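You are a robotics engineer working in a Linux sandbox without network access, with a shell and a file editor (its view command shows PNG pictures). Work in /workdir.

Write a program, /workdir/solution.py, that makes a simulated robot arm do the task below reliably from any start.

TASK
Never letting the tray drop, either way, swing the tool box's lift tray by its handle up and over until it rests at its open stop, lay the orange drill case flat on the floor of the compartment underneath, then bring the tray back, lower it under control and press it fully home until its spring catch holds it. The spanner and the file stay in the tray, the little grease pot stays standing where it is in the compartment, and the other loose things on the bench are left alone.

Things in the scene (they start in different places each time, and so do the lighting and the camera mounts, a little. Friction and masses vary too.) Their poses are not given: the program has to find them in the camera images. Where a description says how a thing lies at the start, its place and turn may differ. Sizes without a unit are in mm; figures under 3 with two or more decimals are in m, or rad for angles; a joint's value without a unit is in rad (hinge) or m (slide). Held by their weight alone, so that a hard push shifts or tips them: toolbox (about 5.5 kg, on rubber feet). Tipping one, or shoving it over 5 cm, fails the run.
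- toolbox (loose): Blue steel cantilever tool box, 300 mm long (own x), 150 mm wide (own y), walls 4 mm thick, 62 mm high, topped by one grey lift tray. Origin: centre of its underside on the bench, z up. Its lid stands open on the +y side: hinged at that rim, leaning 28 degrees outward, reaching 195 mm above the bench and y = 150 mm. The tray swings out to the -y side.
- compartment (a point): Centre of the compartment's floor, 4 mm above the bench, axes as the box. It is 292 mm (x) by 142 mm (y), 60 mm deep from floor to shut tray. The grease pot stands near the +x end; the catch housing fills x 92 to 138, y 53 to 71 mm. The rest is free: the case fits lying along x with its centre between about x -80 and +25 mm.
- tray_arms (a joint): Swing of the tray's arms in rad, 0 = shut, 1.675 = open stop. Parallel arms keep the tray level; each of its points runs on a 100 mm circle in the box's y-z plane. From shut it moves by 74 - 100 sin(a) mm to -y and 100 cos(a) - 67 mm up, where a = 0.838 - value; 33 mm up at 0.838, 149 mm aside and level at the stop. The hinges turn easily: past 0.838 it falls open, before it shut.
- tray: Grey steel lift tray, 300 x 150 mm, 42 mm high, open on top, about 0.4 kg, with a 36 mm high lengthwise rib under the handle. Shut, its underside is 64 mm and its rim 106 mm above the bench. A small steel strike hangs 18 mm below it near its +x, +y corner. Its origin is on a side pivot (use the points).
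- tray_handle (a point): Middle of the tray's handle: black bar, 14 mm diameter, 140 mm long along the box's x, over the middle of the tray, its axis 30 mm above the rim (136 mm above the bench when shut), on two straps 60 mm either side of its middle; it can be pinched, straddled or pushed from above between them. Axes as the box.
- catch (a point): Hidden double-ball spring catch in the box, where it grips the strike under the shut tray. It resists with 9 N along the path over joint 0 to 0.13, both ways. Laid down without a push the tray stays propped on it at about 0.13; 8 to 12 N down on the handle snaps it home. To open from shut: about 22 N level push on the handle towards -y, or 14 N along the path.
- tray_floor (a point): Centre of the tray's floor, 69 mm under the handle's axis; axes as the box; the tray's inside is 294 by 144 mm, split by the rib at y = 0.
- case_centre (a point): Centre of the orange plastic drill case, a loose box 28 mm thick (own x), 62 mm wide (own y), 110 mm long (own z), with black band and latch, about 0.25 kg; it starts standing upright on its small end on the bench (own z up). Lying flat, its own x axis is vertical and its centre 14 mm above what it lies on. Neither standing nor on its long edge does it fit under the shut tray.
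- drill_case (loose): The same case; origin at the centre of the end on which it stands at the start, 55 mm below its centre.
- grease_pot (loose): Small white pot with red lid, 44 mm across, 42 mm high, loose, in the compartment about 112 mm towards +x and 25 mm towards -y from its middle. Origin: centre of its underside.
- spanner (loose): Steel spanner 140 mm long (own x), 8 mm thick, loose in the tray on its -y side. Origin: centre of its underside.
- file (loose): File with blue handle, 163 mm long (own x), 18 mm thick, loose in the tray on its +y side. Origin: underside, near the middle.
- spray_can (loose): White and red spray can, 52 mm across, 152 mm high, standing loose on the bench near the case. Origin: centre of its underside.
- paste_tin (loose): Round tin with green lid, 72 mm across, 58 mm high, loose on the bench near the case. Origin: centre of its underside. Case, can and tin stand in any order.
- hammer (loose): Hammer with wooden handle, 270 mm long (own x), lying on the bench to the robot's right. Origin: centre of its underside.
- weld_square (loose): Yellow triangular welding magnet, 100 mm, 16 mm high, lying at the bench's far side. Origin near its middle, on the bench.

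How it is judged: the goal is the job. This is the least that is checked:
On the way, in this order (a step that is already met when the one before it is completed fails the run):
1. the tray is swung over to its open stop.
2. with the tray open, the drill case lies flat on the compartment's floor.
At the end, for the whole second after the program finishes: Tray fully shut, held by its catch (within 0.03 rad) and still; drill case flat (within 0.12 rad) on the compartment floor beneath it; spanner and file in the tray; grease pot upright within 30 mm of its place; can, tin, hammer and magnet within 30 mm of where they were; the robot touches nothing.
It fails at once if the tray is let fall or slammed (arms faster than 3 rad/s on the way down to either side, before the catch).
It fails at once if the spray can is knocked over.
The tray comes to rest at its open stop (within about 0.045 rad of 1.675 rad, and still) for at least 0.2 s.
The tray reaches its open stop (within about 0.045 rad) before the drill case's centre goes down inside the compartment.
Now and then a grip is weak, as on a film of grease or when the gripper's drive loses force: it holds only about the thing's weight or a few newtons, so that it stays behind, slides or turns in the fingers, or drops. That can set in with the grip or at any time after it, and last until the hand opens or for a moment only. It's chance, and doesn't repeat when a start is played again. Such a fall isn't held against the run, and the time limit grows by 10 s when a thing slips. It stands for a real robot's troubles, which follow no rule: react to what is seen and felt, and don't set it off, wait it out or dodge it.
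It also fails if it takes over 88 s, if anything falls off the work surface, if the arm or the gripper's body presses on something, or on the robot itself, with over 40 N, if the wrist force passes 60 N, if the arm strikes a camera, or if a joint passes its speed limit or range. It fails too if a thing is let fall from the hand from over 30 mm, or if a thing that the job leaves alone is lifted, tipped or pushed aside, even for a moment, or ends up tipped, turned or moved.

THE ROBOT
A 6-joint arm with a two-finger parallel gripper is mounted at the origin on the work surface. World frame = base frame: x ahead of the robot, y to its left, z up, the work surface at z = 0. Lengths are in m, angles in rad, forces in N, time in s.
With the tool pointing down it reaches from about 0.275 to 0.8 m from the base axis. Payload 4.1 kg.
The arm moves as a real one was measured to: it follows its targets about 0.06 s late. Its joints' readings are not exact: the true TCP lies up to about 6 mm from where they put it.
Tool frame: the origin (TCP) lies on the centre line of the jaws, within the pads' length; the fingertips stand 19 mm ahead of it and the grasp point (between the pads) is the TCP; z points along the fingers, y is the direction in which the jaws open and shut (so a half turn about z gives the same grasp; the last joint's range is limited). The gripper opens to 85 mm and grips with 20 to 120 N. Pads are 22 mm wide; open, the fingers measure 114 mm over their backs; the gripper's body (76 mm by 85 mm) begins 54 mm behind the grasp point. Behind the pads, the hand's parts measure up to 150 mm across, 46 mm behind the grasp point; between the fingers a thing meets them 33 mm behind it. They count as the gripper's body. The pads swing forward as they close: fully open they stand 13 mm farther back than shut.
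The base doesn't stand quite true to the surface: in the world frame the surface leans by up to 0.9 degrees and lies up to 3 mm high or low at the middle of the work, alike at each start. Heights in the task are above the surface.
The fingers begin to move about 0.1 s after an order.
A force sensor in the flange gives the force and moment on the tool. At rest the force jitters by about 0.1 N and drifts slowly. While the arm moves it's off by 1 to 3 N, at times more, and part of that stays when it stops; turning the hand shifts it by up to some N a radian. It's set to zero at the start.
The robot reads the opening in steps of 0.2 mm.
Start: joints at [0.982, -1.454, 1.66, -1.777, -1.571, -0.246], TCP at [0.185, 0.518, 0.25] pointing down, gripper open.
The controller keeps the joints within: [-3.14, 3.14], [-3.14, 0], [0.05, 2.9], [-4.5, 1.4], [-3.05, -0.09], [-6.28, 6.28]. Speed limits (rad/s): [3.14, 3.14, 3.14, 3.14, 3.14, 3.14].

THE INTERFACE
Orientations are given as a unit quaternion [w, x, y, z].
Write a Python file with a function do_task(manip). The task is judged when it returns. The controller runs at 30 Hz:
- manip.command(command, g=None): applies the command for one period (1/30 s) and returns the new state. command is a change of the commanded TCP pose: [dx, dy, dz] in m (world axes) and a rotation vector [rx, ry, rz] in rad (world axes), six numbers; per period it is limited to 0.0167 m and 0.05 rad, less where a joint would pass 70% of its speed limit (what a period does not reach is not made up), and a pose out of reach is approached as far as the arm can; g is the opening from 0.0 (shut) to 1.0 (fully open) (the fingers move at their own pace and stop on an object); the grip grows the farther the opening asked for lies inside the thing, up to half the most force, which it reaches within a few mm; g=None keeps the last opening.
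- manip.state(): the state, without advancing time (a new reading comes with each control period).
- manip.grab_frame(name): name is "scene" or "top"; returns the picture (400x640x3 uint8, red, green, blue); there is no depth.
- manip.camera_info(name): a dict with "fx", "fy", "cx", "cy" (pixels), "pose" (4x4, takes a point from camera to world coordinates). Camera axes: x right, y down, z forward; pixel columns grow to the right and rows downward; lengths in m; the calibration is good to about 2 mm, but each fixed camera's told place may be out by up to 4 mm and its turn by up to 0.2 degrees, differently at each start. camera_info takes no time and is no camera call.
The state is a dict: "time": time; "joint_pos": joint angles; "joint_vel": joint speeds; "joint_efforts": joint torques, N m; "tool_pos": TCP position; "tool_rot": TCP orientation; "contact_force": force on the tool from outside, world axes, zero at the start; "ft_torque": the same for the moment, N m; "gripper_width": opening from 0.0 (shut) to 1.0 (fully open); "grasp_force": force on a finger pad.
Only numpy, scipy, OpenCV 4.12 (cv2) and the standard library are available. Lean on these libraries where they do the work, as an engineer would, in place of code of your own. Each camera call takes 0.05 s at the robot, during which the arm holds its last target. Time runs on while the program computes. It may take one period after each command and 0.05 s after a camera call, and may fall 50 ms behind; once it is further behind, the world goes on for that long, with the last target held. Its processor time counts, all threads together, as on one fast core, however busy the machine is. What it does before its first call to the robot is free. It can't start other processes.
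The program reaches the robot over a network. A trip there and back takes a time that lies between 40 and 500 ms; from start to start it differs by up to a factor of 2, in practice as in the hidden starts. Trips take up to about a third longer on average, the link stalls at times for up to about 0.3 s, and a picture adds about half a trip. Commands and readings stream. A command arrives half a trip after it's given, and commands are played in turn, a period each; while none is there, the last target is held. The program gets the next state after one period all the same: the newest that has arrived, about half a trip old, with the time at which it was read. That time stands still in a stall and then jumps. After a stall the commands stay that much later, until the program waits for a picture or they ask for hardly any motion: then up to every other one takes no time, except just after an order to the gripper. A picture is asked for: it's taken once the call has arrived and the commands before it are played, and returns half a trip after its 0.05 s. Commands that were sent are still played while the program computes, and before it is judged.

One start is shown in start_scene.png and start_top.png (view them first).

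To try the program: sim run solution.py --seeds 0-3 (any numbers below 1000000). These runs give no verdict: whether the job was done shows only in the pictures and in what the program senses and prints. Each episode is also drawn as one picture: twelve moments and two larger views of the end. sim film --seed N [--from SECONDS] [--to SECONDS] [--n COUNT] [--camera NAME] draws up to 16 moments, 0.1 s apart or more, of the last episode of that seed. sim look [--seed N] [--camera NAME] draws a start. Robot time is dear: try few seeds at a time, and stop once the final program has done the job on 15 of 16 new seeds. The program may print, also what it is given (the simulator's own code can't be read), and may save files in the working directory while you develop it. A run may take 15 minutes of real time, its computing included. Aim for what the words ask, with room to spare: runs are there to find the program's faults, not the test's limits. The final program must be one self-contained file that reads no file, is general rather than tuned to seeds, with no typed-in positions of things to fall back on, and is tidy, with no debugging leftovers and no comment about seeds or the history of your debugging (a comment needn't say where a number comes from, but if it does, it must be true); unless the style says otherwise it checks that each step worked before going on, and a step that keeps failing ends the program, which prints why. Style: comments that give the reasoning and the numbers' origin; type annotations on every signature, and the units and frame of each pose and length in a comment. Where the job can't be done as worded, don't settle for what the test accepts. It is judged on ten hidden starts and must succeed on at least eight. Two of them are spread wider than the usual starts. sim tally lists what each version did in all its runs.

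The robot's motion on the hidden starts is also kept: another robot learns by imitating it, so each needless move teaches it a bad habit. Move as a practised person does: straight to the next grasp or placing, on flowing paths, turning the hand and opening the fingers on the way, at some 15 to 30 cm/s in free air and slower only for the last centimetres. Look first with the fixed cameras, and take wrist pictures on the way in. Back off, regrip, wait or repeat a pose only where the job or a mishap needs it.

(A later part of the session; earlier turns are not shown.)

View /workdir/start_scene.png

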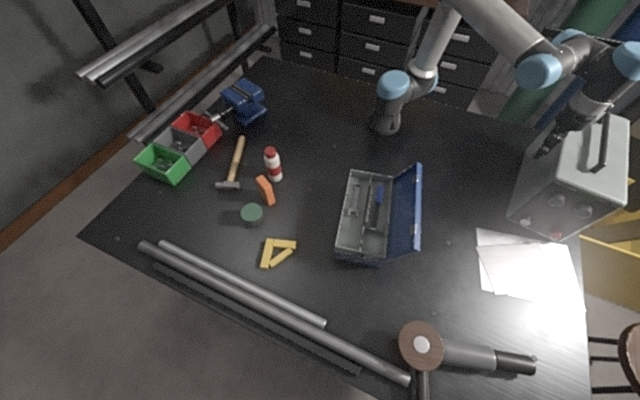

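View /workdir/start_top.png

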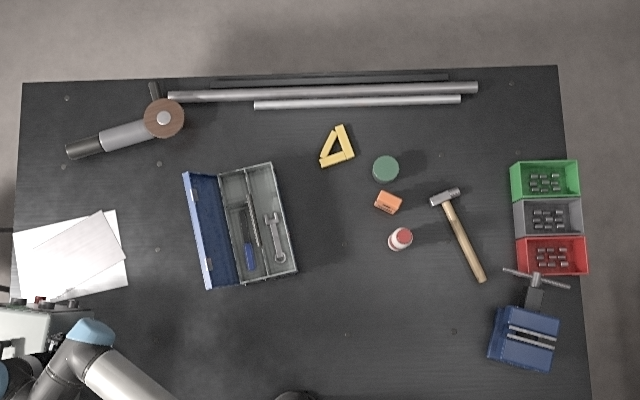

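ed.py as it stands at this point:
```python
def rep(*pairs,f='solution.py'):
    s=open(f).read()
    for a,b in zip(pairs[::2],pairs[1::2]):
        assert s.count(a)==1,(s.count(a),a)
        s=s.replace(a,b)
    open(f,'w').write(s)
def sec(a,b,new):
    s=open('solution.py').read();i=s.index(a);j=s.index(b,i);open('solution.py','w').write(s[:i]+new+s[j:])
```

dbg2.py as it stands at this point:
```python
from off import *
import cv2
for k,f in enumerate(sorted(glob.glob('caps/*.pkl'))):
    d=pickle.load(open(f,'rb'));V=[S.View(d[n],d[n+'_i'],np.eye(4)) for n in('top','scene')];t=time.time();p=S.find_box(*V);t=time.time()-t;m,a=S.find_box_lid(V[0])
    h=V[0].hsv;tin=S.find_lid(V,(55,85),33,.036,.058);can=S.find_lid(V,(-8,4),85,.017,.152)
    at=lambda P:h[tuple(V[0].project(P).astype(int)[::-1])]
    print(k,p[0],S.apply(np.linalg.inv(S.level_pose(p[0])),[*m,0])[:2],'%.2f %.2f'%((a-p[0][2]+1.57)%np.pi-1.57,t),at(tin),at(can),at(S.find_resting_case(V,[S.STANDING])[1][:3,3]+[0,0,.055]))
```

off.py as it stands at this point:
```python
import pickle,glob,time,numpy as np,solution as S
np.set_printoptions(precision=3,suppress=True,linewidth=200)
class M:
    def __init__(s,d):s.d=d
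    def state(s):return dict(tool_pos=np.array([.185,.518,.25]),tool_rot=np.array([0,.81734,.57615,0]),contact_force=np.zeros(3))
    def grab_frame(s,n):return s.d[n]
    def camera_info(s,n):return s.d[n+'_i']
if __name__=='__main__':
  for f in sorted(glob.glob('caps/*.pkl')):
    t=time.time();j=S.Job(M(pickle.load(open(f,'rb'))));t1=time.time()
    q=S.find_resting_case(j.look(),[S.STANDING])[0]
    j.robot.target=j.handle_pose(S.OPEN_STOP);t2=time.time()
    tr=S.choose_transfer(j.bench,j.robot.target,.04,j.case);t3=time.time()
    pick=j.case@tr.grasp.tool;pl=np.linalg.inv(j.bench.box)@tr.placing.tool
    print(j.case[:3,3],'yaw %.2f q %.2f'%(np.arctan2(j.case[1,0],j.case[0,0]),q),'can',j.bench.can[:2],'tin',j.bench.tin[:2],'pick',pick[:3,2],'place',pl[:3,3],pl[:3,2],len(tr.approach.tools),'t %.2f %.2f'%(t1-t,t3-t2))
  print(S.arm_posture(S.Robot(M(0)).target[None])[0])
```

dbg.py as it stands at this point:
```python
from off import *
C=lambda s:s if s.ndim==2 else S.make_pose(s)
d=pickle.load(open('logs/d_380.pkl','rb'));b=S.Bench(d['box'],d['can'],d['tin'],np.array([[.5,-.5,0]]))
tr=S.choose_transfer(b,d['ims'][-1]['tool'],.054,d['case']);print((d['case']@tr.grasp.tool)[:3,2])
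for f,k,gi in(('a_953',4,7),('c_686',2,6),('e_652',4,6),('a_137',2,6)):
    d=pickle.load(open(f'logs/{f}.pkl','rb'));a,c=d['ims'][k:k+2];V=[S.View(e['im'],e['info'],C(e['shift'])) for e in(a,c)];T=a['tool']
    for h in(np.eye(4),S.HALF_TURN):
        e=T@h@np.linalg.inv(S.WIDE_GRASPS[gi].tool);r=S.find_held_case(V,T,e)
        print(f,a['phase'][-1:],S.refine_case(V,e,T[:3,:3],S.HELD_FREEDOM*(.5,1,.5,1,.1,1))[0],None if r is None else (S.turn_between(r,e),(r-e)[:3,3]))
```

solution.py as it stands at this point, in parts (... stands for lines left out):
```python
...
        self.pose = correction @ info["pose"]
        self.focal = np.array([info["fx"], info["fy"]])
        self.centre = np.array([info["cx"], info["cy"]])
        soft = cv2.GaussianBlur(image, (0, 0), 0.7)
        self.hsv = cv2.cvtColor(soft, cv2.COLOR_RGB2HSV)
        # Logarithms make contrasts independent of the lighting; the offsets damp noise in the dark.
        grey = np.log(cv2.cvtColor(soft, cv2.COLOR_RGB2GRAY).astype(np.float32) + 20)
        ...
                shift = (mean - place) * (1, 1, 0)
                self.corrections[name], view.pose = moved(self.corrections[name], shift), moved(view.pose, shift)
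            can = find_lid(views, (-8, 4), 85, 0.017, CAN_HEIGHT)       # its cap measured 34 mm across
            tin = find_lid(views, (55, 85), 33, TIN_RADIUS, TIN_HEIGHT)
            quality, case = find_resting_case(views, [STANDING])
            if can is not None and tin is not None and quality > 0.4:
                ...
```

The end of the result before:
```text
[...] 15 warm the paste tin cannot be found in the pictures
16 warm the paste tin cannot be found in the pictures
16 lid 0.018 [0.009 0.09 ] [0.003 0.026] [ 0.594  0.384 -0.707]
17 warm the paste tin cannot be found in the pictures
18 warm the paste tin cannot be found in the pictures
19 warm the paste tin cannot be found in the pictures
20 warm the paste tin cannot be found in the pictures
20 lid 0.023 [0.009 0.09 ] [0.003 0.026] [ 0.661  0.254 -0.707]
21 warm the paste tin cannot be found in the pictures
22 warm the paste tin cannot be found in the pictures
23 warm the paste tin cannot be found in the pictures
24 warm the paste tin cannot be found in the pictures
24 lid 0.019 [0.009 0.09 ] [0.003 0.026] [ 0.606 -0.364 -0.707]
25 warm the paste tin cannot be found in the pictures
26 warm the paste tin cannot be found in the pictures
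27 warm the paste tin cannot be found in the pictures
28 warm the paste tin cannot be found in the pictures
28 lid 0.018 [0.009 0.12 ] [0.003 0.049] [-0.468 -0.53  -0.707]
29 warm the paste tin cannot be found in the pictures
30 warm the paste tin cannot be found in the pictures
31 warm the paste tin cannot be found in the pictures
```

```bash
cd /workdir; python3 - <<'E'
from ed import *
rep('''        soft = cv2.GaussianBlur(image, (0, 0), 0.7)
''','''        # The grey bench fills most of the picture's middle, which gives the colour of the light.
        light = np.median(image[100:300:4, 160:480:4], axis=(0, 1)) + 1
        soft = cv2.transform(cv2.GaussianBlur(image, (0, 0), 0.7), np.diag(light[0] / light))
''','find_lid(views, (55, 85), 33,','find_lid(views, (50, 88), 33,')
E
OMP_NUM_THREADS=1 python3 stress.py | grep -v lid; python3 dbg2.py | awk 'NR%4==1'; python3 off.py | awk '{print $7,$8,$9}' | tr '\n' ' '; python3 dbg.py; sed -n 1,330p solution.py
```

```bash
cd /workdir; sed -n '/^class Robot/,$p' solution.py; awk 'length>120' solution.py
```

```text
0 [0.557 0.135 0.27 ] [0.005 0.118] -0.03 0.15 [ 61  44 185] [  2 123 235] [ 13 107 255]
4 [ 0.564  0.104 -0.255] [0.005 0.121] -0.01 0.17 [ 69  43 137] [  0 127 191] [  8 122 214]
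8 [ 0.586  0.099 -0.122] [-0.     0.122] 0.02 0.16 [ 67  48 142] [  1 131 189] [  9 125 206]
12 [ 0.533  0.215 -0.223] [0.001 0.118] 0.04 0.19 [ 67  56 145] [  2 136 190] [ 11 125 219]
16 [ 0.571  0.053 -0.09 ] [-0.001  0.118] 0.07 0.16 [ 68  51 120] [  1 127 162] [ 11 124 195]
20 [ 0.532  0.157 -0.288] [0.005 0.119] 0.03 0.12 [ 68  44 138] [  1 127 173] [ 10 123 220]
24 [0.468 0.244 0.268] [0.003 0.119] -0.03 0.13 [ 71  48 160] [  0 107 198] [  9 111 242]
28 [0.558 0.052 0.092] [-0.008  0.109] -0.01 0.13 [ 68  52 133] [  1 126 168] [ 11 127 215]
q 0.91 can q 0.79 can q 0.88 can q 0.89 can q 0.83 can q 0.78 can q 0.93 can q 0.88 can q 0.88 can q 0.91 can q 0.96 can q 0.94 can q 0.76 can q 0.97 can q 0.85 can q 0.83 can q 0.79 can q 0.82 can q 0.86 can q 0.97 can q 0.98 can q 0.97 can q 0.88 can q 0.96 can q 0.85 can q 0.90 can q 0.86 can q 0.81 can q 0.95 can q 0.91 can q 0.99 can q 0.83 can -0.246]]   [ 0.126 -0.226 -0.966]
a_953 ['place_case'] 0.31666666666666665 (2.047741482589073, array([ 0.029, -0.009,  0.029]))
a_953 ['place_case'] 0.7 None
c_686 ['inspect_hold'] 0.475 None
c_686 ['inspect_hold'] 0.21666666666666667 (1.4950370429374824, array([-0.02 ,  0.002, -0.021]))
e_652 ['inspect_hold'] 0.38333333333333336 (1.8434428955618394, array([ 0.025, -0.004,  0.023]))
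e_652 ['inspect_hold'] 0.6 None
a_137 ['place_case'] 0.1 None
a_137 ['place_case'] 0.06666666666666667 None
"""Swing the tool box's tray open, lay the drill case flat beneath it, and shut the tray again.

The tray is pinched by its handle and led along its known circle, yielding a little to the
forces across it. The standing case is gripped across its width with the hand leaning one way
and set down with the hand leaning the other way, which turns it flat without a regrip.

Units are m, rad, s and N throughout. A pose is a 4x4 matrix that takes a point from a thing's
own frame into the world (robot base) frame, unless its comment names another frame.
"""
import itertools
from dataclasses import dataclass
from typing import Any, Callable, Iterator, Optional, Sequence

import cv2
import numpy as np
from scipy.ndimage import convolve1d, map_coordinates
from scipy.optimize import least_squares, minimize
from scipy.spatial.distance import cdist
from scipy.spatial.transform import Rotation, Slerp

Array = np.ndarray

# ---- Sizes from the task's description; lengths in m, in the box's frame unless noted ----
OPEN_STOP = 1.675                                # rad, swing of the tray's arms
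TRAY_ARM = 0.100
HANDLE_HEIGHT = 0.136                            # the bar's axis, tray shut
HANDLE_WIDTH = 0.014
FLOOR_HEIGHT = 0.004                             # the compartment's floor
CASE_HALF = np.array([0.014, 0.031, 0.055])      # case frame, origin at its centre
CAN_RADIUS, CAN_HEIGHT = 0.026, 0.152
TIN_RADIUS, TIN_HEIGHT = 0.036, 0.058
FULL_OPENING = 0.085
PERIOD = 1 / 30                                  # s

# ---- Motion ----
FAST, SLOW = 0.28, 0.08                          # m/s, in free air and for the last centimetres
TURN_RATE = 1.15                                 # rad/s; the controller allows 1.5
JOINT_RATE = 2.0                                 # rad/s; the controller clips at 70 % of 3.14
TRAVEL_HEIGHT = 0.205                            # m, world z of the TCP: empty fingers clear the can
CARRY_HEIGHT = 0.25                              # m, world z: so does a case that hangs 83 mm down
SQUEEZE = 0.008                                  # m inside a thing; 4 mm gave the full 58 N on the handle
RELEASE_GAP = 0.006                              # m over the case's width; more, and the linkage meets the walls
HEIGHT_DOUBT = 0.012                             # m: the arm's 6 mm, the bench's 3 mm and its lean
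ATTEMPTS = 4                                     # tries of a step before giving up

# ---- Contact; both stiffnesses were measured by pushing sideways on the pinched handle ----
STIFFNESS = 6500.0                               # N per m of commanded motion
GRIP_STIFFNESS = 19000.0                         # N per m of measured motion: fingers and box alone
FIRM_GRIP = 42.0                                 # N on a pad; sound grips read 58 to 68, a slipping one 25
JAM_FORCE = 35.0                                 # N; opening the catch takes 22 N at most
BUMP_FORCE = 20.0                                # N, well over the sensor's error in motion


class TaskError(RuntimeError):
    """A step that cannot be completed; the message says why."""


# =============================================================================================
# Geometry
# =============================================================================================

def make_pose(position: Sequence[float] = (0, 0, 0), rotvec: Sequence[float] = (0, 0, 0)) -> Array:
    """Pose from a position (m) and a rotation vector (rad)."""
    pose = np.eye(4)
    pose[:3, :3] = Rotation.from_rotvec(rotvec).as_matrix()
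    pose[:3, 3] = position
    return pose


def apply(pose: Array, points: Array) -> Array:
    """Points (m) carried from the pose's own frame into its parent frame; N poses give N sets of points."""
    origin = pose[:3, 3] if pose.ndim == 2 else pose[:, None, :3, 3]
    return np.asarray(points) @ pose[..., :3, :3].swapaxes(-1, -2) + origin


def moved(pose: Array, shift: Sequence[float]) -> Array:
    """The pose shifted along the world's axes (m)."""
    result = pose.copy()
    result[:3, 3] += shift
    return result


def at_height(pose: Array, height: float) -> Array:
    """The pose moved straight up or down to a world z (m)."""
    return moved(pose, (0, 0, height - pose[2, 3]))


def raised(pose: Array, height: float) -> Array:
    """The pose moved straight up to a world z (m), unless it is higher already."""
    return at_height(pose, max(pose[2, 3], height))


def between(a: Array, b: Array, share: float) -> Array:
    """The pose a share (0 to 1) of the way from `a` to `b`."""
    change = np.linalg.inv(a) @ b
    return a @ make_pose(share * change[:3, 3], share * Rotation.from_matrix(change[:3, :3]).as_rotvec())


def turn_between(a: Array, b: Array) -> float:
    """Angle (rad) between the orientations of two poses."""
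    return float(np.arccos(np.clip((np.sum(a[:3, :3] * b[:3, :3]) - 1) / 2, -1, 1)))


def tilt_of(tool: Array) -> float:
    """Angle (rad) between the fingers and straight down."""
    return float(np.arccos(np.clip(-tool[2, 2], -1, 1)))


def straightened(tool: Array, angle: float) -> Array:
    """The tool pose turned about its TCP by `angle` (rad) towards pointing straight down."""
    axis = np.cross(tool[:3, 2], (0, 0, -1))
    result = tool.copy()
    result[:3, :3] = Rotation.from_rotvec(angle * axis / max(np.linalg.norm(axis), 1e-9)).as_matrix() @ tool[:3, :3]
    return result


def grid(*axes: Sequence[float]) -> Array:
    """All combinations of the axes' values, one to a row."""
    return np.array(list(itertools.product(*axes)), dtype=float)


def polyline(corners: Sequence[Sequence[float]], spacing: float) -> Array:
    """Points about `spacing` (m) apart along a chain of straight lines."""
    ends = np.array(corners, dtype=float)
    return np.vstack([np.linspace(a, b, 2 + int(np.linalg.norm(b - a) / spacing))
                      for a, b in zip(ends, ends[1:])])


def tray_shift(swing: float) -> Array:
    """Displacement (m, box frame) of the tray from shut, at a swing of its arms (rad)."""
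    start = OPEN_STOP / 2
    return TRAY_ARM * np.array([0, np.sin(start - swing) - np.sin(start), np.cos(start - swing) - np.cos(start)])


def handle_point(swing: float) -> Array:
    """Middle of the handle (m, box frame) at a swing (rad)."""
    return tray_shift(swing) + (0, 0, HANDLE_HEIGHT)


HALF_TURN = make_pose(rotvec=(0, 0, np.pi))      # about the tool's z: the same grasp
CASE_SYMMETRIES = [np.eye(4)] + [make_pose(rotvec=np.pi * axis) for axis in np.eye(3)]
CASE_CORNERS = grid([-1, 1], [-1, 1], [-1, 1]) * CASE_HALF          # m, case frame
CASE_SURFACE = grid([-1, 1], [-1, 0, 1], np.linspace(-1, 1, 5)) * CASE_HALF
# The case's three resting poses on a level surface at z = 0.
STANDING = make_pose((0, 0, CASE_HALF[2]))
FLAT = make_pose((0, 0, CASE_HALF[0]), (0, np.pi / 2, 0))           # its length along x
ON_EDGE = make_pose((0, 0, CASE_HALF[1]), np.full(3, 2 * np.pi / 3 / np.sqrt(3)))      # likewise


# =============================================================================================
# Vision
# =============================================================================================

class View:
    """One picture with its camera model. `correction` is a rigid motion of the camera's told pose."""

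    def __init__(self, image: Array, info: dict, correction: Array) -> None:
        self.pose = correction @ info["pose"]
        self.focal = np.array([info["fx"], info["fy"]])
        self.centre = np.array([info["cx"], info["cy"]])
        # The grey bench fills most of the picture's middle, which gives the colour of the light.
        light = np.median(image[100:300:4, 160:480:4], axis=(0, 1)) + 1
        soft = cv2.transform(cv2.GaussianBlur(image, (0, 0), 0.7), np.diag(light[0] / light))
        self.hsv = cv2.cvtColor(soft, cv2.COLOR_RGB2HSV)
        # Logarithms make contrasts independent of the lighting; the offsets damp noise in the dark.
        grey = np.log(cv2.cvtColor(soft, cv2.COLOR_RGB2GRAY).astype(np.float32) + 20)
        self.ridges = np.tanh((grey - cv2.GaussianBlur(grey, (0, 0), 1.3)) / 0.15)
        self.redness = np.log(soft[..., 0].astype(np.float32) + 30)
        # In sample pictures the case had hue 8-12 and saturation 100-125, red things hue 0-2,
        # the magnet hue 17 and up, and the hammer's handle a saturation under 95.
        hue, saturation, value = cv2.split(self.hsv)
        yellowest = np.where(value > 250, 18, 13)        # where red clips, orange turns yellowish
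        self.orange = (hue >= 5) & (hue <= yellowest) & (saturation > 72) & (value > 45)
        # Its shaded faces turn dull red in the box's blue light, so its outline is judged more leniently.
        by_hue = np.interp(np.arange(256), [12, 16, 172, 178], [1, 0, 0, 1]).astype(np.float32)
        by_saturation = np.interp(np.arange(256), [35, 90], [0, 1]).astype(np.float32)
        self.warmth = np.maximum(by_hue[hue], self.orange) * by_saturation[saturation] * (value > 35)

    def project(self, points: Array) -> Array:
        """Pixels (column, row) of world points (m)."""
        local = (points - self.pose[:3, 3]) @ self.pose[:3, :3]
        return local[..., :2] / local[..., 2:] * self.focal + self.centre

    def on_plane(self, pixels: Array, height: float) -> Array:
        """World points (m) where the pixels' rays meet the level plane z = height."""
        rays = np.insert((pixels - self.centre) / self.focal, 2, 1, axis=-1) @ self.pose[:3, :3].T
        return self.pose[:3, 3] + rays * (height - self.pose[2, 3]) / rays[..., 2:]

    def coloured(self, hues: tuple[int, int], saturation: float) -> Array:
        """Mask of the pixels within a range of OpenCV hues (which may start below 0)."""
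        hue = (self.hsv[..., 0].astype(np.int16) - hues[0]) % 180
        return (hue <= hues[1] - hues[0]) & (self.hsv[..., 1] >= saturation) & (self.hsv[..., 2] > 25)


def sample(image: Array, pixels: Array, order: int = 1) -> Array:
    """The image's values at (column, row) positions."""
    return map_coordinates(image, [pixels[..., 1], pixels[..., 0]], order=order, mode="nearest")


def blobs(mask: Array, min_area: float) -> list[Array]:
    """Outlines (pixels) of a mask's patches, without specks and thin fringes."""
    clean = cv2.morphologyEx(mask.astype(np.uint8), cv2.MORPH_OPEN, np.ones((3, 3), np.uint8))
    outlines = cv2.findContours(clean, cv2.RETR_EXTERNAL, cv2.CHAIN_APPROX_NONE)[0]
    return [line[:, 0].astype(float) for line in outlines if cv2.contourArea(line) >= min_area]


# Centre lines of the shut tray's 3 mm rim and of the rib's top beyond the handle (m, box frame).
# They show as thin bright lines.
TRAY_LINES = np.vstack([
    polyline([(x * 0.1485, y * 0.0735, 0.106) for x, y in ((1, 1), (1, -1), (-1, -1), (-1, 1), (1, 1))], 0.005),
    polyline([(0.08, 0, 0.103), (0.1485, 0, 0.103)], 0.005),
    polyline([(-0.08, 0, 0.103), (-0.1485, 0, 0.103)], 0.005)])


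def level_pose(place: Sequence[float]) -> Array:
    """Pose on the bench from world x, y (m) and yaw (rad)."""
    return make_pose((place[0], place[1], 0), (0, 0, place[2]))


def fit_tray(view: View, guess: Array, yaws: Sequence[float]) -> tuple[float, Array]:
    """Best match of the shut tray's lines within 30 mm of a guessed place (x, y, yaw).

    Returns the lines' mean ridge strength (0 to 1) and the place.
    """
    steps = np.arange(-0.03, 0.031, 0.0025)
    shifts = grid(steps, steps, [0])
    candidates = []
    for yaw in yaws:
        points = apply(level_pose(guess + (0, 0, yaw)), TRAY_LINES[::3]) + shifts[:, None]
        scores = sample(view.ridges, view.project(points), order=0).mean(axis=1)
        candidates.append((scores.max(), guess + shifts[scores.argmax()] + (0, 0, yaw)))
    start = max(candidates, key=lambda candidate: candidate[0])[1]
    simplex = start + np.vstack([np.zeros(3), np.diag([0.003, 0.003, 0.015])])
    fit = minimize(lambda place: -sample(view.ridges, view.project(apply(level_pose(place), TRAY_LINES))).mean(),
                   start, method="Nelder-Mead", options={"initial_simplex": simplex, "xatol": 2e-4, "fatol": 1e-3})
    return -fit.fun, fit.x


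def find_box_lid(top: View) -> tuple[Array, float]:
    """Rough middle (world x, y) and direction (rad, up to half a turn) of the box's open lid.

    Seen from above it is a blue strip of about 300 by 80 mm. Glare can wash out parts of it, so
    a faint blue counts, and the strip is sought with a matched filter on a 10 mm map.
    """
    xs, ys = np.arange(0.1, 0.95, 0.01), np.arange(-0.7, 0.7, 0.01)
    cells = grid(xs, ys, [0.15])                 # at the lid's middle height, all over the arm's reach
    blue = sample(top.coloured((103, 128), 35).astype(np.float32), top.project(cells)).reshape(len(xs), len(ys))
    dx, dy = np.mgrid[-21:22, -21:22] * 0.01
    best = (-np.inf, 0, 0.0)
    for yaw in np.arange(0, np.pi, 0.08):
        along, across = np.abs(dx * np.cos(yaw) + dy * np.sin(yaw)), np.abs(dy * np.cos(yaw) - dx * np.sin(yaw))
        strip = (along < 0.15) & (across < 0.04)
        surround = (along < 0.19) & (across < 0.08) & ~strip
        response = cv2.filter2D(blue, -1, strip / strip.sum() - surround / surround.sum())
        best = max(best, (response.max(), response.argmax(), yaw))
    return cells[best[1], :2], best[2]


def find_box(top: View, scene: View) -> Optional[list[Array]]:
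    """The shut box's place (world x, y, yaw) according to each of the two cameras."""
    middle, direction = find_box_lid(top)
    fits = []
    for yaw in (direction, direction - np.pi):
        origin = apply(level_pose((*middle, yaw)), (0, -0.115, 0))      # the lid's middle is at y = 115 mm
        fits.append(fit_tray(top, np.array([*origin[:2], yaw]), np.arange(-0.125, 0.13, 0.025)))
    strength, place = max(fits, key=lambda fit: fit[0])
    if strength < 0.3:                           # true fits scored 0.4 to 0.75 in sample pictures
        return None
    strength, second = fit_tray(scene, place, [0])
    agrees = strength > 0.25 and np.linalg.norm((second - place)[:2]) < 0.018
    return [place, second if agrees else place]


def find_swing(views: Sequence[View], box: Array) -> float:
    """The swing (rad) at which the tray's lines match the pictures best."""
    swings = np.arange(-0.04, OPEN_STOP + 0.05, 0.01)
    points = apply(box, TRAY_LINES + np.array([tray_shift(swing) for swing in swings])[:, None])
    scores = sum(sample(view.ridges, view.project(points)).mean(axis=1) for view in views)
    return float(np.clip(swings[np.argmax(scores)], 0, OPEN_STOP))


def find_lid(views: Sequence[View], hues: tuple[int, int], saturation: int, radius: float,
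             height: float) -> Optional[Array]:
    """Centre (m, world) of a round coloured lid of known radius and height (m)."""
    top, scene = views
    seen_from_scene = cv2.blur(scene.coloured(hues, saturation).astype(np.float32), (7, 7))
    best, best_error = None, 1.0
    # The second, lower threshold is for a lid that glare has paled.
    for outline in blobs(top.coloured(hues, saturation), 40) + blobs(top.coloured(hues, 0.7 * saturation), 40):
        points = top.on_plane(outline, height)
        centre = points.mean(axis=0)
        misfit = np.sqrt(np.mean((np.linalg.norm(points - centre, axis=1) / radius - 1) ** 2))
        unconfirmed = 1 - sample(seen_from_scene, scene.project(centre[None]))[0]
        error = misfit / 0.4 + 0.3 * unconfirmed     # the scene camera's view of it may be blocked
        if error < best_error:
            best, best_error = centre, error
    return best


def case_outline(view: View, case: Array) -> tuple[Array, Array]:
    """Points (m, case frame) along the case's silhouette, and their outward image normals."""
    pixels = view.project(apply(case, CASE_CORNERS))
    start = cv2.convexHull(pixels.astype(np.float32), returnPoints=False)[:, 0]
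    end = np.roll(start, -1)
    sides = pixels[end] - pixels[start]
    lengths = np.linalg.norm(sides, axis=1)
    reached = np.concatenate([[0], np.cumsum(lengths)])
    along = (np.arange(60) + 0.5) / 60 * reached[-1]
    side = np.searchsorted(reached, along) - 1
    share = ((along - reached[side]) / lengths[side])[:, None]
    points = CASE_CORNERS[start[side]] * (1 - share) + CASE_CORNERS[end[side]] * share
    return points, sides[side][:, ::-1] * (1, -1) / lengths[side, None]


def orange_contrast(view: View, pixels: Array, normals: Array) -> Array:
    """How much more orange it is just inside outline pixels than just outside (colour bleeds by 2 px)."""
    return sample(view.warmth, pixels - 2 * normals, 0) - sample(view.warmth, pixels + 2.5 * normals, 0)


def case_edges(view: View, case: Array, reach: float) -> tuple[Array, Array, Array]:
    """The brightness edges within `reach` pixels of the case's silhouette that have orange inside.

    Returns the outline points (m, case frame), their normals and the edges' pixels.
    """
    points, normals = case_outline(view, case)
    pixels = view.project(apply(case, points))
    steps = np.arange(-reach - 0.5, reach + 0.6, 0.25)
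    profiles = sample(view.redness, pixels[:, None] + steps[:, None] * normals[:, None])
    drops = profiles[:, :-4] - profiles[:, 4:]   # over one pixel
    best = drops.argmax(axis=1)
```

```text
class Robot:
    """Keeps the commanded pose, since commands are changes of it and readings arrive late."""

    def __init__(self, manip: Any) -> None:
        self.manip = manip
        self.state = manip.state()
        self.target = self.tool                  # commanded pose
        self.opening = FULL_OPENING              # m, commanded
        self.tare = self.state["contact_force"].copy()       # N, world axes: the sensor's present offset

    @property
    def tool(self) -> Array:
        """The latest measured tool pose."""
        rotation = Rotation.from_quat(self.state["tool_rot"], scalar_first=True)
        return make_pose(self.state["tool_pos"], rotation.as_rotvec())

    @property
    def force(self) -> Array:
        """Force on the tool (N, world axes) since it last was free."""
        return self.state["contact_force"] - self.tare

    @property
    def width(self) -> float:
        """Measured opening (m)."""
        return self.state["gripper_width"] * FULL_OPENING

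    @property
    def lead(self) -> float:
        """How far (m) the commanded position is from the measured one."""
        return float(np.linalg.norm(self.target[:3, 3] - self.state["tool_pos"]))

    def step(self, tool: Optional[Array] = None, opening: Optional[float] = None) -> None:
        """Command a tool pose and an opening (m) for one period; None keeps the last."""
        tool = self.target if tool is None else tool
        turn = Rotation.from_matrix(tool[:3, :3] @ self.target[:3, :3].T).as_rotvec()
        order = None
        if opening is not None and abs(opening - self.opening) > 1e-6:
            self.opening, order = opening, float(np.clip(opening / FULL_OPENING, 0, 1))
        self.state = self.manip.command(np.concatenate([tool[:3, 3] - self.target[:3, 3], turn]), order)
        self.target = tool

    def wait(self, done: Callable[[], bool], timeout: float) -> bool:
        """Hold still until `done`, for at most `timeout` (s); returns whether it came true."""
        for _ in range(round(timeout / PERIOD)):
            if done():
                return True
            self.step()
        return done()

    def follow(self, path: Path, alarm: Callable[[], bool] = lambda: False) -> bool:
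        """Run a path through the air; stops and returns False on a bump or when `alarm` says so."""
        last = len(path.tools) - 1
        for index in range(1, last + 1):
            self.step(path.tools[index], path.openings[index])
            if np.linalg.norm(self.force) > BUMP_FORCE:
                self.relax()
                return False
            if alarm():
                # Brake along the path: a jerk could shake a weakly held case loose.
                for ahead in np.cumsum([0.8, 0.6, 0.4, 0.2]):
                    passed = min(index + int(ahead), last)
                    self.step(between(path.tools[passed], path.tools[min(passed + 1, last)], ahead % 1))
                return False
            # The offset changes as the hand turns. Following it within half a second leaves bumps visible.
            self.tare += 0.07 * self.force
        return True

    def move(self, waypoints: Sequence[Waypoint], blend: float = 0.55) -> bool:
        """Flow past the waypoints; False if the hand bumped into something."""
        return self.follow(make_path(self.target, self.opening, waypoints, blend))

    def relax(self) -> None:
        """Take the commanded position back to the measured one, which ends a push."""
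        gap = self.state["tool_pos"] - self.target[:3, 3]
        count = 1 + int(np.linalg.norm(gap) / 0.008)
        for _ in range(count):
            self.step(moved(self.target, gap / count))

    def grip(self, width: float) -> bool:
        """Close on a thing of known width (m), a second time if the grip feels weak; whether it is firm."""
        for attempt in range(2):
            if attempt:
                self.release(width + 0.016)
            self.step(opening=width - SQUEEZE)
            if self.wait(lambda: self.state["grasp_force"] > FIRM_GRIP and abs(self.width - width) < 0.005, 1.0):
                return True
        return False

    def release(self, opening: float) -> None:
        """Open the fingers to `opening` (m) and wait until they have let go."""
        self.step(opening=opening)
        self.wait(lambda: self.state["grasp_force"] < 1 and self.width > opening - 0.003, 1.2)
        self.tare = self.state["contact_force"].copy()

    def touch_down(self, lowest: float, push: float) -> None:
        """Lower the hand gently until it presses with `push` (N), or has reached world z `lowest` (m).

        The order leads the reading by 2 mm at most. Downwards the arm measured about 14 N/mm, so
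        the force stays under 30 N however late the readings are.
        """
        for _ in range(round(12 / PERIOD)):
            if self.force[2] > push or self.state["tool_pos"][2] < lowest:
                break
            lead = self.state["tool_pos"][2] - self.target[2, 3]
            self.step(moved(self.target, (0, 0, -np.clip(0.002 - lead, 0, 0.015 * PERIOD))))
        self.relax()


# =============================================================================================
# The job
# =============================================================================================

class Job:
    """The steps of the task and what is known about the scene."""

    def __init__(self, manip: Any) -> None:
        self.manip = manip
        self.robot = Robot(manip)
        self.home = self.robot.target            # the start pose, out of both cameras' way
        self.corrections = {"top": np.eye(4), "scene": np.eye(4)}    # of the cameras' poses, in the world frame
        self.bench, self.case = self.survey()
        self.swing = 0.0                         # rad, where the tray is believed to be
        self.handle_offset = np.zeros(3)         # m, box frame: the felt handle from its nominal circle

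    def run(self) -> None:
        """Open the tray, put the case in, shut the tray."""
        self.go_to_handle(CARRY_HEIGHT)          # over the lid, which is 195 mm high
        self.swing_tray(OPEN_STOP)
        self.stow_case()
        self.swing_tray(0.0)

    # ---- Looking ----

    def look(self) -> list[View]:
        """Fresh views from the top and the scene camera."""
        return [View(self.manip.grab_frame(name), self.manip.camera_info(name), correction)
                for name, correction in self.corrections.items()]

    def survey(self) -> tuple[Bench, Array]:
        """Find the box, can and tin, and the standing case's pose."""
        for _ in range(ATTEMPTS):
            views = self.look()
            places = find_box(*views)
            if places is None:
                missing = "tool box"
                continue
            # The cameras' errors are independent: move both so that they see the box at the mean place.
            mean = np.mean(places, axis=0)
            for name, view, place in zip(self.corrections, views, places):
                shift = (mean - place) * (1, 1, 0)
                self.corrections[name], view.pose = moved(self.corrections[name], shift), moved(view.pose, shift)
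            can = find_lid(views, (-8, 4), 85, 0.017, CAN_HEIGHT)       # its cap measured 34 mm across
            tin = find_lid(views, (50, 88), 33, TIN_RADIUS, TIN_HEIGHT)
            quality, case = find_resting_case(views, [STANDING])
            if can is not None and tin is not None and quality > 0.4:
                coloured = np.argwhere(views[0].coloured((0, 179), 70)[::4, ::4])[:, ::-1] * 4.0
                return Bench(level_pose(mean), can, tin, views[0].on_plane(coloured, 0.0)), case
            missing = "spray can" if can is None else "paste tin" if tin is None else "drill case"
        raise TaskError(f"the {missing} cannot be found in the pictures")

    def correct_scene(self, error: float) -> None:
        """Move all that the cameras place so that the handle lies where it was felt, `error` (m) along the box's y.

        The felt errors ran about 3.5 mm to the same side and scattered by about 2 mm, which is how a
        turn of 0.007 rad about the base and the cameras' own errors look. The error is shared
        between a turn and a shift in the ratio of those variances.
        """
        across = self.bench.box[:3, 1]
        lever = np.cross((0, 0, 1), self.handle_pose(self.swing)[:3, 3]) @ across
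        turn = error * lever / (lever ** 2 + (0.002 / 0.007) ** 2)
        motion = make_pose((error - turn * lever) * across, (0, 0, turn))
        self.corrections = {name: motion @ pose for name, pose in self.corrections.items()}
        bench = self.bench
        self.bench = Bench(motion @ bench.box, *(apply(motion, part) for part in (bench.can, bench.tin, bench.clutter)))
        self.case = motion @ self.case

    def locate_case(self) -> None:
        """Find the case anew after a mishap, moving the arm out of the way if it blocks the view."""
        robot = self.robot
        for attempt in range(2):
            quality, case = find_fallen_case(self.look())
            if quality > (0.35 if attempt else 0.7):
                self.case = case
                return
            if attempt == 0:
                aside = self.home @ HALF_TURN if needs_flip(self.home, robot.target) else self.home
                robot.move([Waypoint(pose, FAST, robot.opening) for pose in (raised(robot.target, CARRY_HEIGHT), aside)])
        raise TaskError("the drill case cannot be found again")

    def case_is_stowed(self) -> bool:
        """Whether the case's pose is flat on the compartment's floor."""
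        return (self.bench.holds(self.case[:3, 3]) and abs(self.case[2, 0]) > np.cos(0.12)
                and self.case[2, 3] < FLOOR_HEIGHT + CASE_HALF[0] + 0.012)

    # ---- The tray ----

    def handle_pose(self, swing: float) -> Array:
        """Tool pose that pinches the handle from above, jaws across the bar, at a swing (rad)."""
        tool = self.bench.box @ make_pose(handle_point(swing) + self.handle_offset, (np.pi, 0, 0))
        return tool @ HALF_TURN if needs_flip(tool, self.robot.target) else tool

    def go_to_handle(self, height: float) -> None:
        """Travel at world z `height` (m) and come down astride the handle."""
        robot, handle = self.robot, self.handle_pose(self.swing)
        straddle = HANDLE_WIDTH + 0.026          # 13 mm a side exceeds the cameras' and the arm's errors
        waypoints = [Waypoint(raised(robot.target, height), FAST, robot.opening),
                     Waypoint(at_height(handle, height - 0.01), FAST, straddle),
                     Waypoint(moved(handle, (0, 0, 0.025)), FAST, straddle),
                     Waypoint(handle, SLOW, HANDLE_WIDTH + 0.018)]
        if not robot.move(waypoints):
            raise TaskError("the hand bumped into something on its way to the tray's handle")

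    def centre_on_handle(self) -> None:
        """Centre the hand on the handle, which may lie 9 mm to either side, so that a pinch will not shove it.

        The fingers close slowly until one touches; their opening then tells where the bar is.
        """
        robot, across = self.robot, self.bench.box[:3, 1]
        robot.wait(lambda: robot.lead < 0.006, 0.8)
        for _ in range(round(3 / PERIOD)):
            if robot.state["grasp_force"] > 1.2 or robot.width < HANDLE_WIDTH + 0.001:
                break
            if robot.state["grasp_force"] < 0.1:
                robot.tare += 0.3 * robot.force
            # One finger's push grows by 3 N per mm of closing, so the order leads the reading by 6 mm at most.
            robot.step(opening=min(robot.opening, max(robot.opening - 0.028 * PERIOD, robot.width - 0.006)))
        push = robot.force @ across
        error = ((robot.state["tool_pos"] - robot.target[:3, 3]) @ across + push / GRIP_STIFFNESS
                 + np.sign(push) * max(robot.width - HANDLE_WIDTH, 0) / 2)
        self.correct_scene(error)
        robot.move([Waypoint(self.handle_pose(self.swing), SLOW, HANDLE_WIDTH)], blend=0.13)

    def lead_tray(self, swing: float) -> tuple[float, float]:
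        """Command one period of the tray's swing (rad), yielding to forces across its path.

        Returns the measured swing (rad) and the force (N) on the hand along the opening direction.
        """
        robot, box = self.robot, self.bench.box
        robot.step(self.handle_pose(swing))
        self.swing = swing
        pivot = handle_point(OPEN_STOP / 2) - (0, 0, TRAY_ARM) + self.handle_offset
        spoke = apply(np.linalg.inv(box), robot.state["tool_pos"]) - pivot
        lean = np.arctan2(spoke[1], spoke[2])
        tangent = np.array([0, -np.cos(lean), np.sin(lean)])
        force = robot.force @ box[:3, :3]
        # The box's arms carry all loads across the path, so any force there is misalignment. A gain
        # of 6 % a period stays stable with up to 0.8 s of delay.
        strain = force - (force @ tangent) * tangent
        self.handle_offset = np.clip(self.handle_offset + 0.06 * strain / STIFFNESS, -0.005, 0.005)
        return OPEN_STOP / 2 - lean, float(force @ tangent)

    def sweep_tray(self, goal: float, watchful: bool) -> bool:
        """Lead the tray to a swing (rad); if `watchful`, stop and return False when it jams or gets away."""
        robot = self.robot
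        swings = [self.swing]
        while swings[-1] != goal:
            # 1.2 rad/s is 12 cm/s and far below the 3 rad/s of a slam; slower in the catch and at the stop.
            rate = np.interp(swings[-1], [0.14, 0.3, OPEN_STOP - 0.15, OPEN_STOP], [0.4, 1.2, 1.2, 0.4])
            remaining = goal - swings[-1]
            swings.append(goal if abs(remaining) < rate * PERIOD else swings[-1] + np.sign(remaining) * rate * PERIOD)
        for swing in rounded(np.array(swings), 0.3):
            self.lead_tray(swing)
            if watchful and (np.linalg.norm(robot.force) > JAM_FORCE or abs(robot.width - HANDLE_WIDTH) > 0.007):
                return False
        return True

    def seat_tray(self, stop: float) -> bool:
        """Press the tray against a stop (rad); whether it met the stop where it should be."""
        robot = self.robot
        # Shut, the push must exceed the 12 N that snap the catch. Open, it is enough that the stop
        # has taken over the tray's weight, and a hard push on the overhang would rock the box.
        # The push measured about 11 N per 0.01 rad that the order leads the reading, so bounding
        # that lead bounds the push however late it is felt.
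        direction, due, max_lead = (1, 1.0, 0.006) if stop > 0 else (-1, 13.0, 0.018)
        advance = 0.0
        for _ in range(round(3 / PERIOD)):
            measured, force = self.lead_tray(self.swing + direction * advance)
            overrun = direction * (measured - stop)
            if -direction * force > due and overrun > -0.025:
                return abs(robot.width - HANDLE_WIDTH) < 0.005
            if overrun > 0.07:
                break
            advance = np.clip(max_lead - direction * (self.swing - measured), 0, 0.12 * PERIOD)
        return False

    def swing_tray(self, stop: float) -> None:
        """With the hand astride the handle, bring the tray to a stop (rad) and let go of it."""
        robot = self.robot
        for attempt in range(ATTEMPTS):
            if stop > 0 or attempt > 0:          # otherwise the bar is just where the hand let go of it
                self.centre_on_handle()
            seated = False
            if robot.grip(HANDLE_WIDTH):
                if self.sweep_tray(stop, watchful=True):
                    seated = self.seat_tray(stop)
                else:
                    # The bar is still between the fingers, so the tray is let down before they open:
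                    # back where it came from if it has jammed, else on the side to which it leans.
                    leaning_to = 0.0 if self.swing < OPEN_STOP / 2 else OPEN_STOP
                    jammed = np.linalg.norm(robot.force) > JAM_FORCE
                    self.sweep_tray(OPEN_STOP - stop if jammed else leaning_to, watchful=False)
            robot.relax()
            self.swing = float(np.clip(self.swing, 0, OPEN_STOP))
            robot.release(HANDLE_WIDTH + 0.026)
            if seated and stop > 0:
                return
            clear = Waypoint(at_height(robot.target, TRAVEL_HEIGHT + 0.02), FAST, robot.opening)
            robot.move([clear], blend=0.4)
            self.swing = find_swing(self.look(), self.bench.box)
            if abs(self.swing - stop) < (0.05 if seated else 0.02):
                return
            print(f"The tray is at {self.swing:.2f} rad, not at {stop:.2f}; gripping its handle again.")
            self.go_to_handle(TRAVEL_HEIGHT)
        raise TaskError("the tray could not be brought to its " + ("open stop" if stop > 0 else "catch"))

    # ---- The case ----

    def stow_case(self) -> None:
        """Bring the case flat into the compartment; ends with the hand astride the open tray's handle."""
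        robot = self.robot
        for _ in range(ATTEMPTS + 1):
            transfer = choose_transfer(self.bench, robot.target, robot.opening, self.case)
            placed = self.pick_case(transfer) and self.place_case(transfer)
            at_handle = placed and self.case_is_stowed()
            if at_handle:
                # The way to the handle uncovers the compartment, so the check needs no move of its own.
                self.go_to_handle(TRAVEL_HEIGHT)
                quality, case = refine_case(self.look(), self.case, np.eye(3), RESTING_FREEDOM)
                if quality > 0.4:                # the arm hides part of it from above
                    self.case = case
                    return
            else:
                robot.move([Waypoint(raised(robot.target, CARRY_HEIGHT), FAST, robot.opening)])
            self.locate_case()
            if self.case_is_stowed():
                if np.linalg.norm((robot.target - self.handle_pose(self.swing))[:3, 3]) > 0.005:
                    self.go_to_handle(CARRY_HEIGHT)
                return
            print("The drill case is not yet flat in the compartment; grasping it again.")
        raise TaskError("the drill case could not be laid flat in the compartment")

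    def pick_case(self, transfer: Transfer) -> bool:
        """Go to the case and grip it; False, with the fingers open, if that fails."""
        robot = self.robot
        if robot.follow(transfer.approach):
            robot.wait(lambda: robot.lead < 0.006, 0.8)      # the order to close arrives after the last 6 mm
            if robot.grip(transfer.grasp.width):
                return True
        print("The drill case could not be gripped.")
        robot.release(transfer.grasp.opening)
        return False

    def place_case(self, transfer: Transfer) -> bool:
        """Carry the gripped case to its target and set it down; False if it did not get there."""
        robot, grasp, placing = self.robot, transfer.grasp, transfer.placing
        pick, short = robot.target, HEIGHT_DOUBT
        for attempt in range(ATTEMPTS):
            arrived = self.carry_case(grasp, placing, short)
            if not arrived and self.holds_case(grasp):
                if attempt == 0 and np.linalg.norm((robot.target - pick)[:3, 3]) < 0.09:
                    print("The grip weakened as the drill case was lifted; putting it back.")
                    robot.touch_down(pick[2, 3], 5.0)
                    robot.release(grasp.opening)
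                    return False
                grasp = self.inspect_hold(grasp, placing.tool)
            if not self.holds_case(grasp):
                print("The drill case has slipped out of the fingers.")
                return False
            if arrived:
                push = 5.0                       # N, more than the sensor's error
                if attempt > 0 or turn_between(placing.tool, placing.case @ grasp.tool) > 0.03:
                    # A case that lands tilted needs an eased grip, and a little more push, to pivot level.
                    robot.step(opening=grasp.width - 0.001)
                    robot.wait(lambda: robot.state["grasp_force"] < FIRM_GRIP, 0.5)
                    push = 10.0
                robot.touch_down(placing.tool[2, 3] - 0.02, push)
                robot.release(grasp.width + RELEASE_GAP)
                self.case = placing.case
                return True
            placing, short = self.placing_after_slip(grasp, placing.case), 2 * HEIGHT_DOUBT
        raise TaskError("the drill case keeps slipping in the fingers")

    def holds_case(self, grasp: Grasp) -> bool:
        """Whether the case is still between the pads; without it they close further."""
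        return self.robot.width > grasp.width - 0.005

    def carry_case(self, grasp: Grasp, placing: Placing, short: float) -> bool:
        """Carry the case to `short` (m) above its place; False if it is lost or may have moved in the hand."""
        robot = self.robot
        start = robot.target[:3, 3]
        strongest, weakened = 0.0, False

        def alarm() -> bool:
            nonlocal strongest, weakened
            # A sound grip's force stays within a few percent all the way.
            strongest = max(strongest, robot.state["grasp_force"])
            weakened = weakened or (strongest > FIRM_GRIP and robot.state["grasp_force"] < 0.85 * strongest)
            to_go = (robot.target - placing.tool)[:3, 3]
            just_lifted = np.linalg.norm(robot.target[:3, 3] - start) < 0.05
            # Halfway over is the worst place to stop. The last 30 mm leave the case no room to swing down.
            descending = np.linalg.norm(to_go[:2]) < 0.02 and 0.03 < to_go[2] < 0.19
            return not self.holds_case(grasp) or weakened and (just_lifted or descending)

        return robot.follow(carry_path(robot.target, robot.opening, grasp, placing, short), alarm)

    def inspect_hold(self, grasp: Grasp, place: Array) -> Grasp:
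        """Show the case to the cameras above the tool pose `place`, and measure how it sits in the hand."""
        robot = self.robot
        # With the hand leaning towards the robot, neither the forearm nor the wrist hides the case.
        upright = at_height(straightened(place, tilt_of(place)), 0.19)
        shown = max((upright @ make_pose(rotvec=(0, lean, 0)) for lean in (-0.6, 0.6)),
                    key=lambda tool: tool[:2, 2] @ tool[:2, 3])
        height = 0.15 if np.linalg.norm((shown - robot.target)[:2, 3]) < 0.03 else CARRY_HEIGHT
        route = (raised(robot.target, height), raised(shown, height), shown)
        robot.move([Waypoint(pose, 0.2, robot.opening) for pose in route])
        expected = robot.target @ np.linalg.inv(grasp.tool)
        seen = find_held_case(self.look(), robot.target, expected)
        if seen is None:
            return grasp
        print(f"The drill case has turned by {turn_between(seen, expected):.2f} rad in the fingers.")
        tool = np.linalg.inv(seen) @ robot.target
        tool[:3, 3] -= (tool[:3, 3] @ tool[:3, 1]) * tool[:3, 1]     # the pads keep it centred between them
        return Grasp(tool, grasp.width)

    def placing_after_slip(self, grasp: Grasp, target: Array) -> Placing:
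        """How to set the case down as it is now held: as planned if possible, else on its end to regrasp."""
        robot = self.robot
        choices = [[target]]
        if self.bench.holds(target[:3, 3]):
            # In a grip that is still weak the case hangs upright however the hand turns.
            rests = (FLAT, STANDING) if robot.state["grasp_force"] > FIRM_GRIP else (STANDING, FLAT)
            choices = [compartment_targets(self.bench, rest) for rest in rests]
        for targets in choices:
            for placing in placings(grasp, robot.target, targets):
                if self.bench.has_room(placing.tool[None], grasp.width + RELEASE_GAP, 0.005):
                    return placing
        raise TaskError("the drill case has slipped into a hold from which it cannot be set down")


def do_task(manip: Any) -> None:
    """Entry point: do the job, or say why it had to be given up."""
    try:
        Job(manip).run()
        print("Done: the drill case lies flat under the shut tray.")
    except TaskError as error:
        print(f"Gave up: {error}.")
                robot.move([Waypoint(pose, FAST, robot.opening) for pose in (raised(robot.target, CARRY_HEIGHT), aside)])
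```

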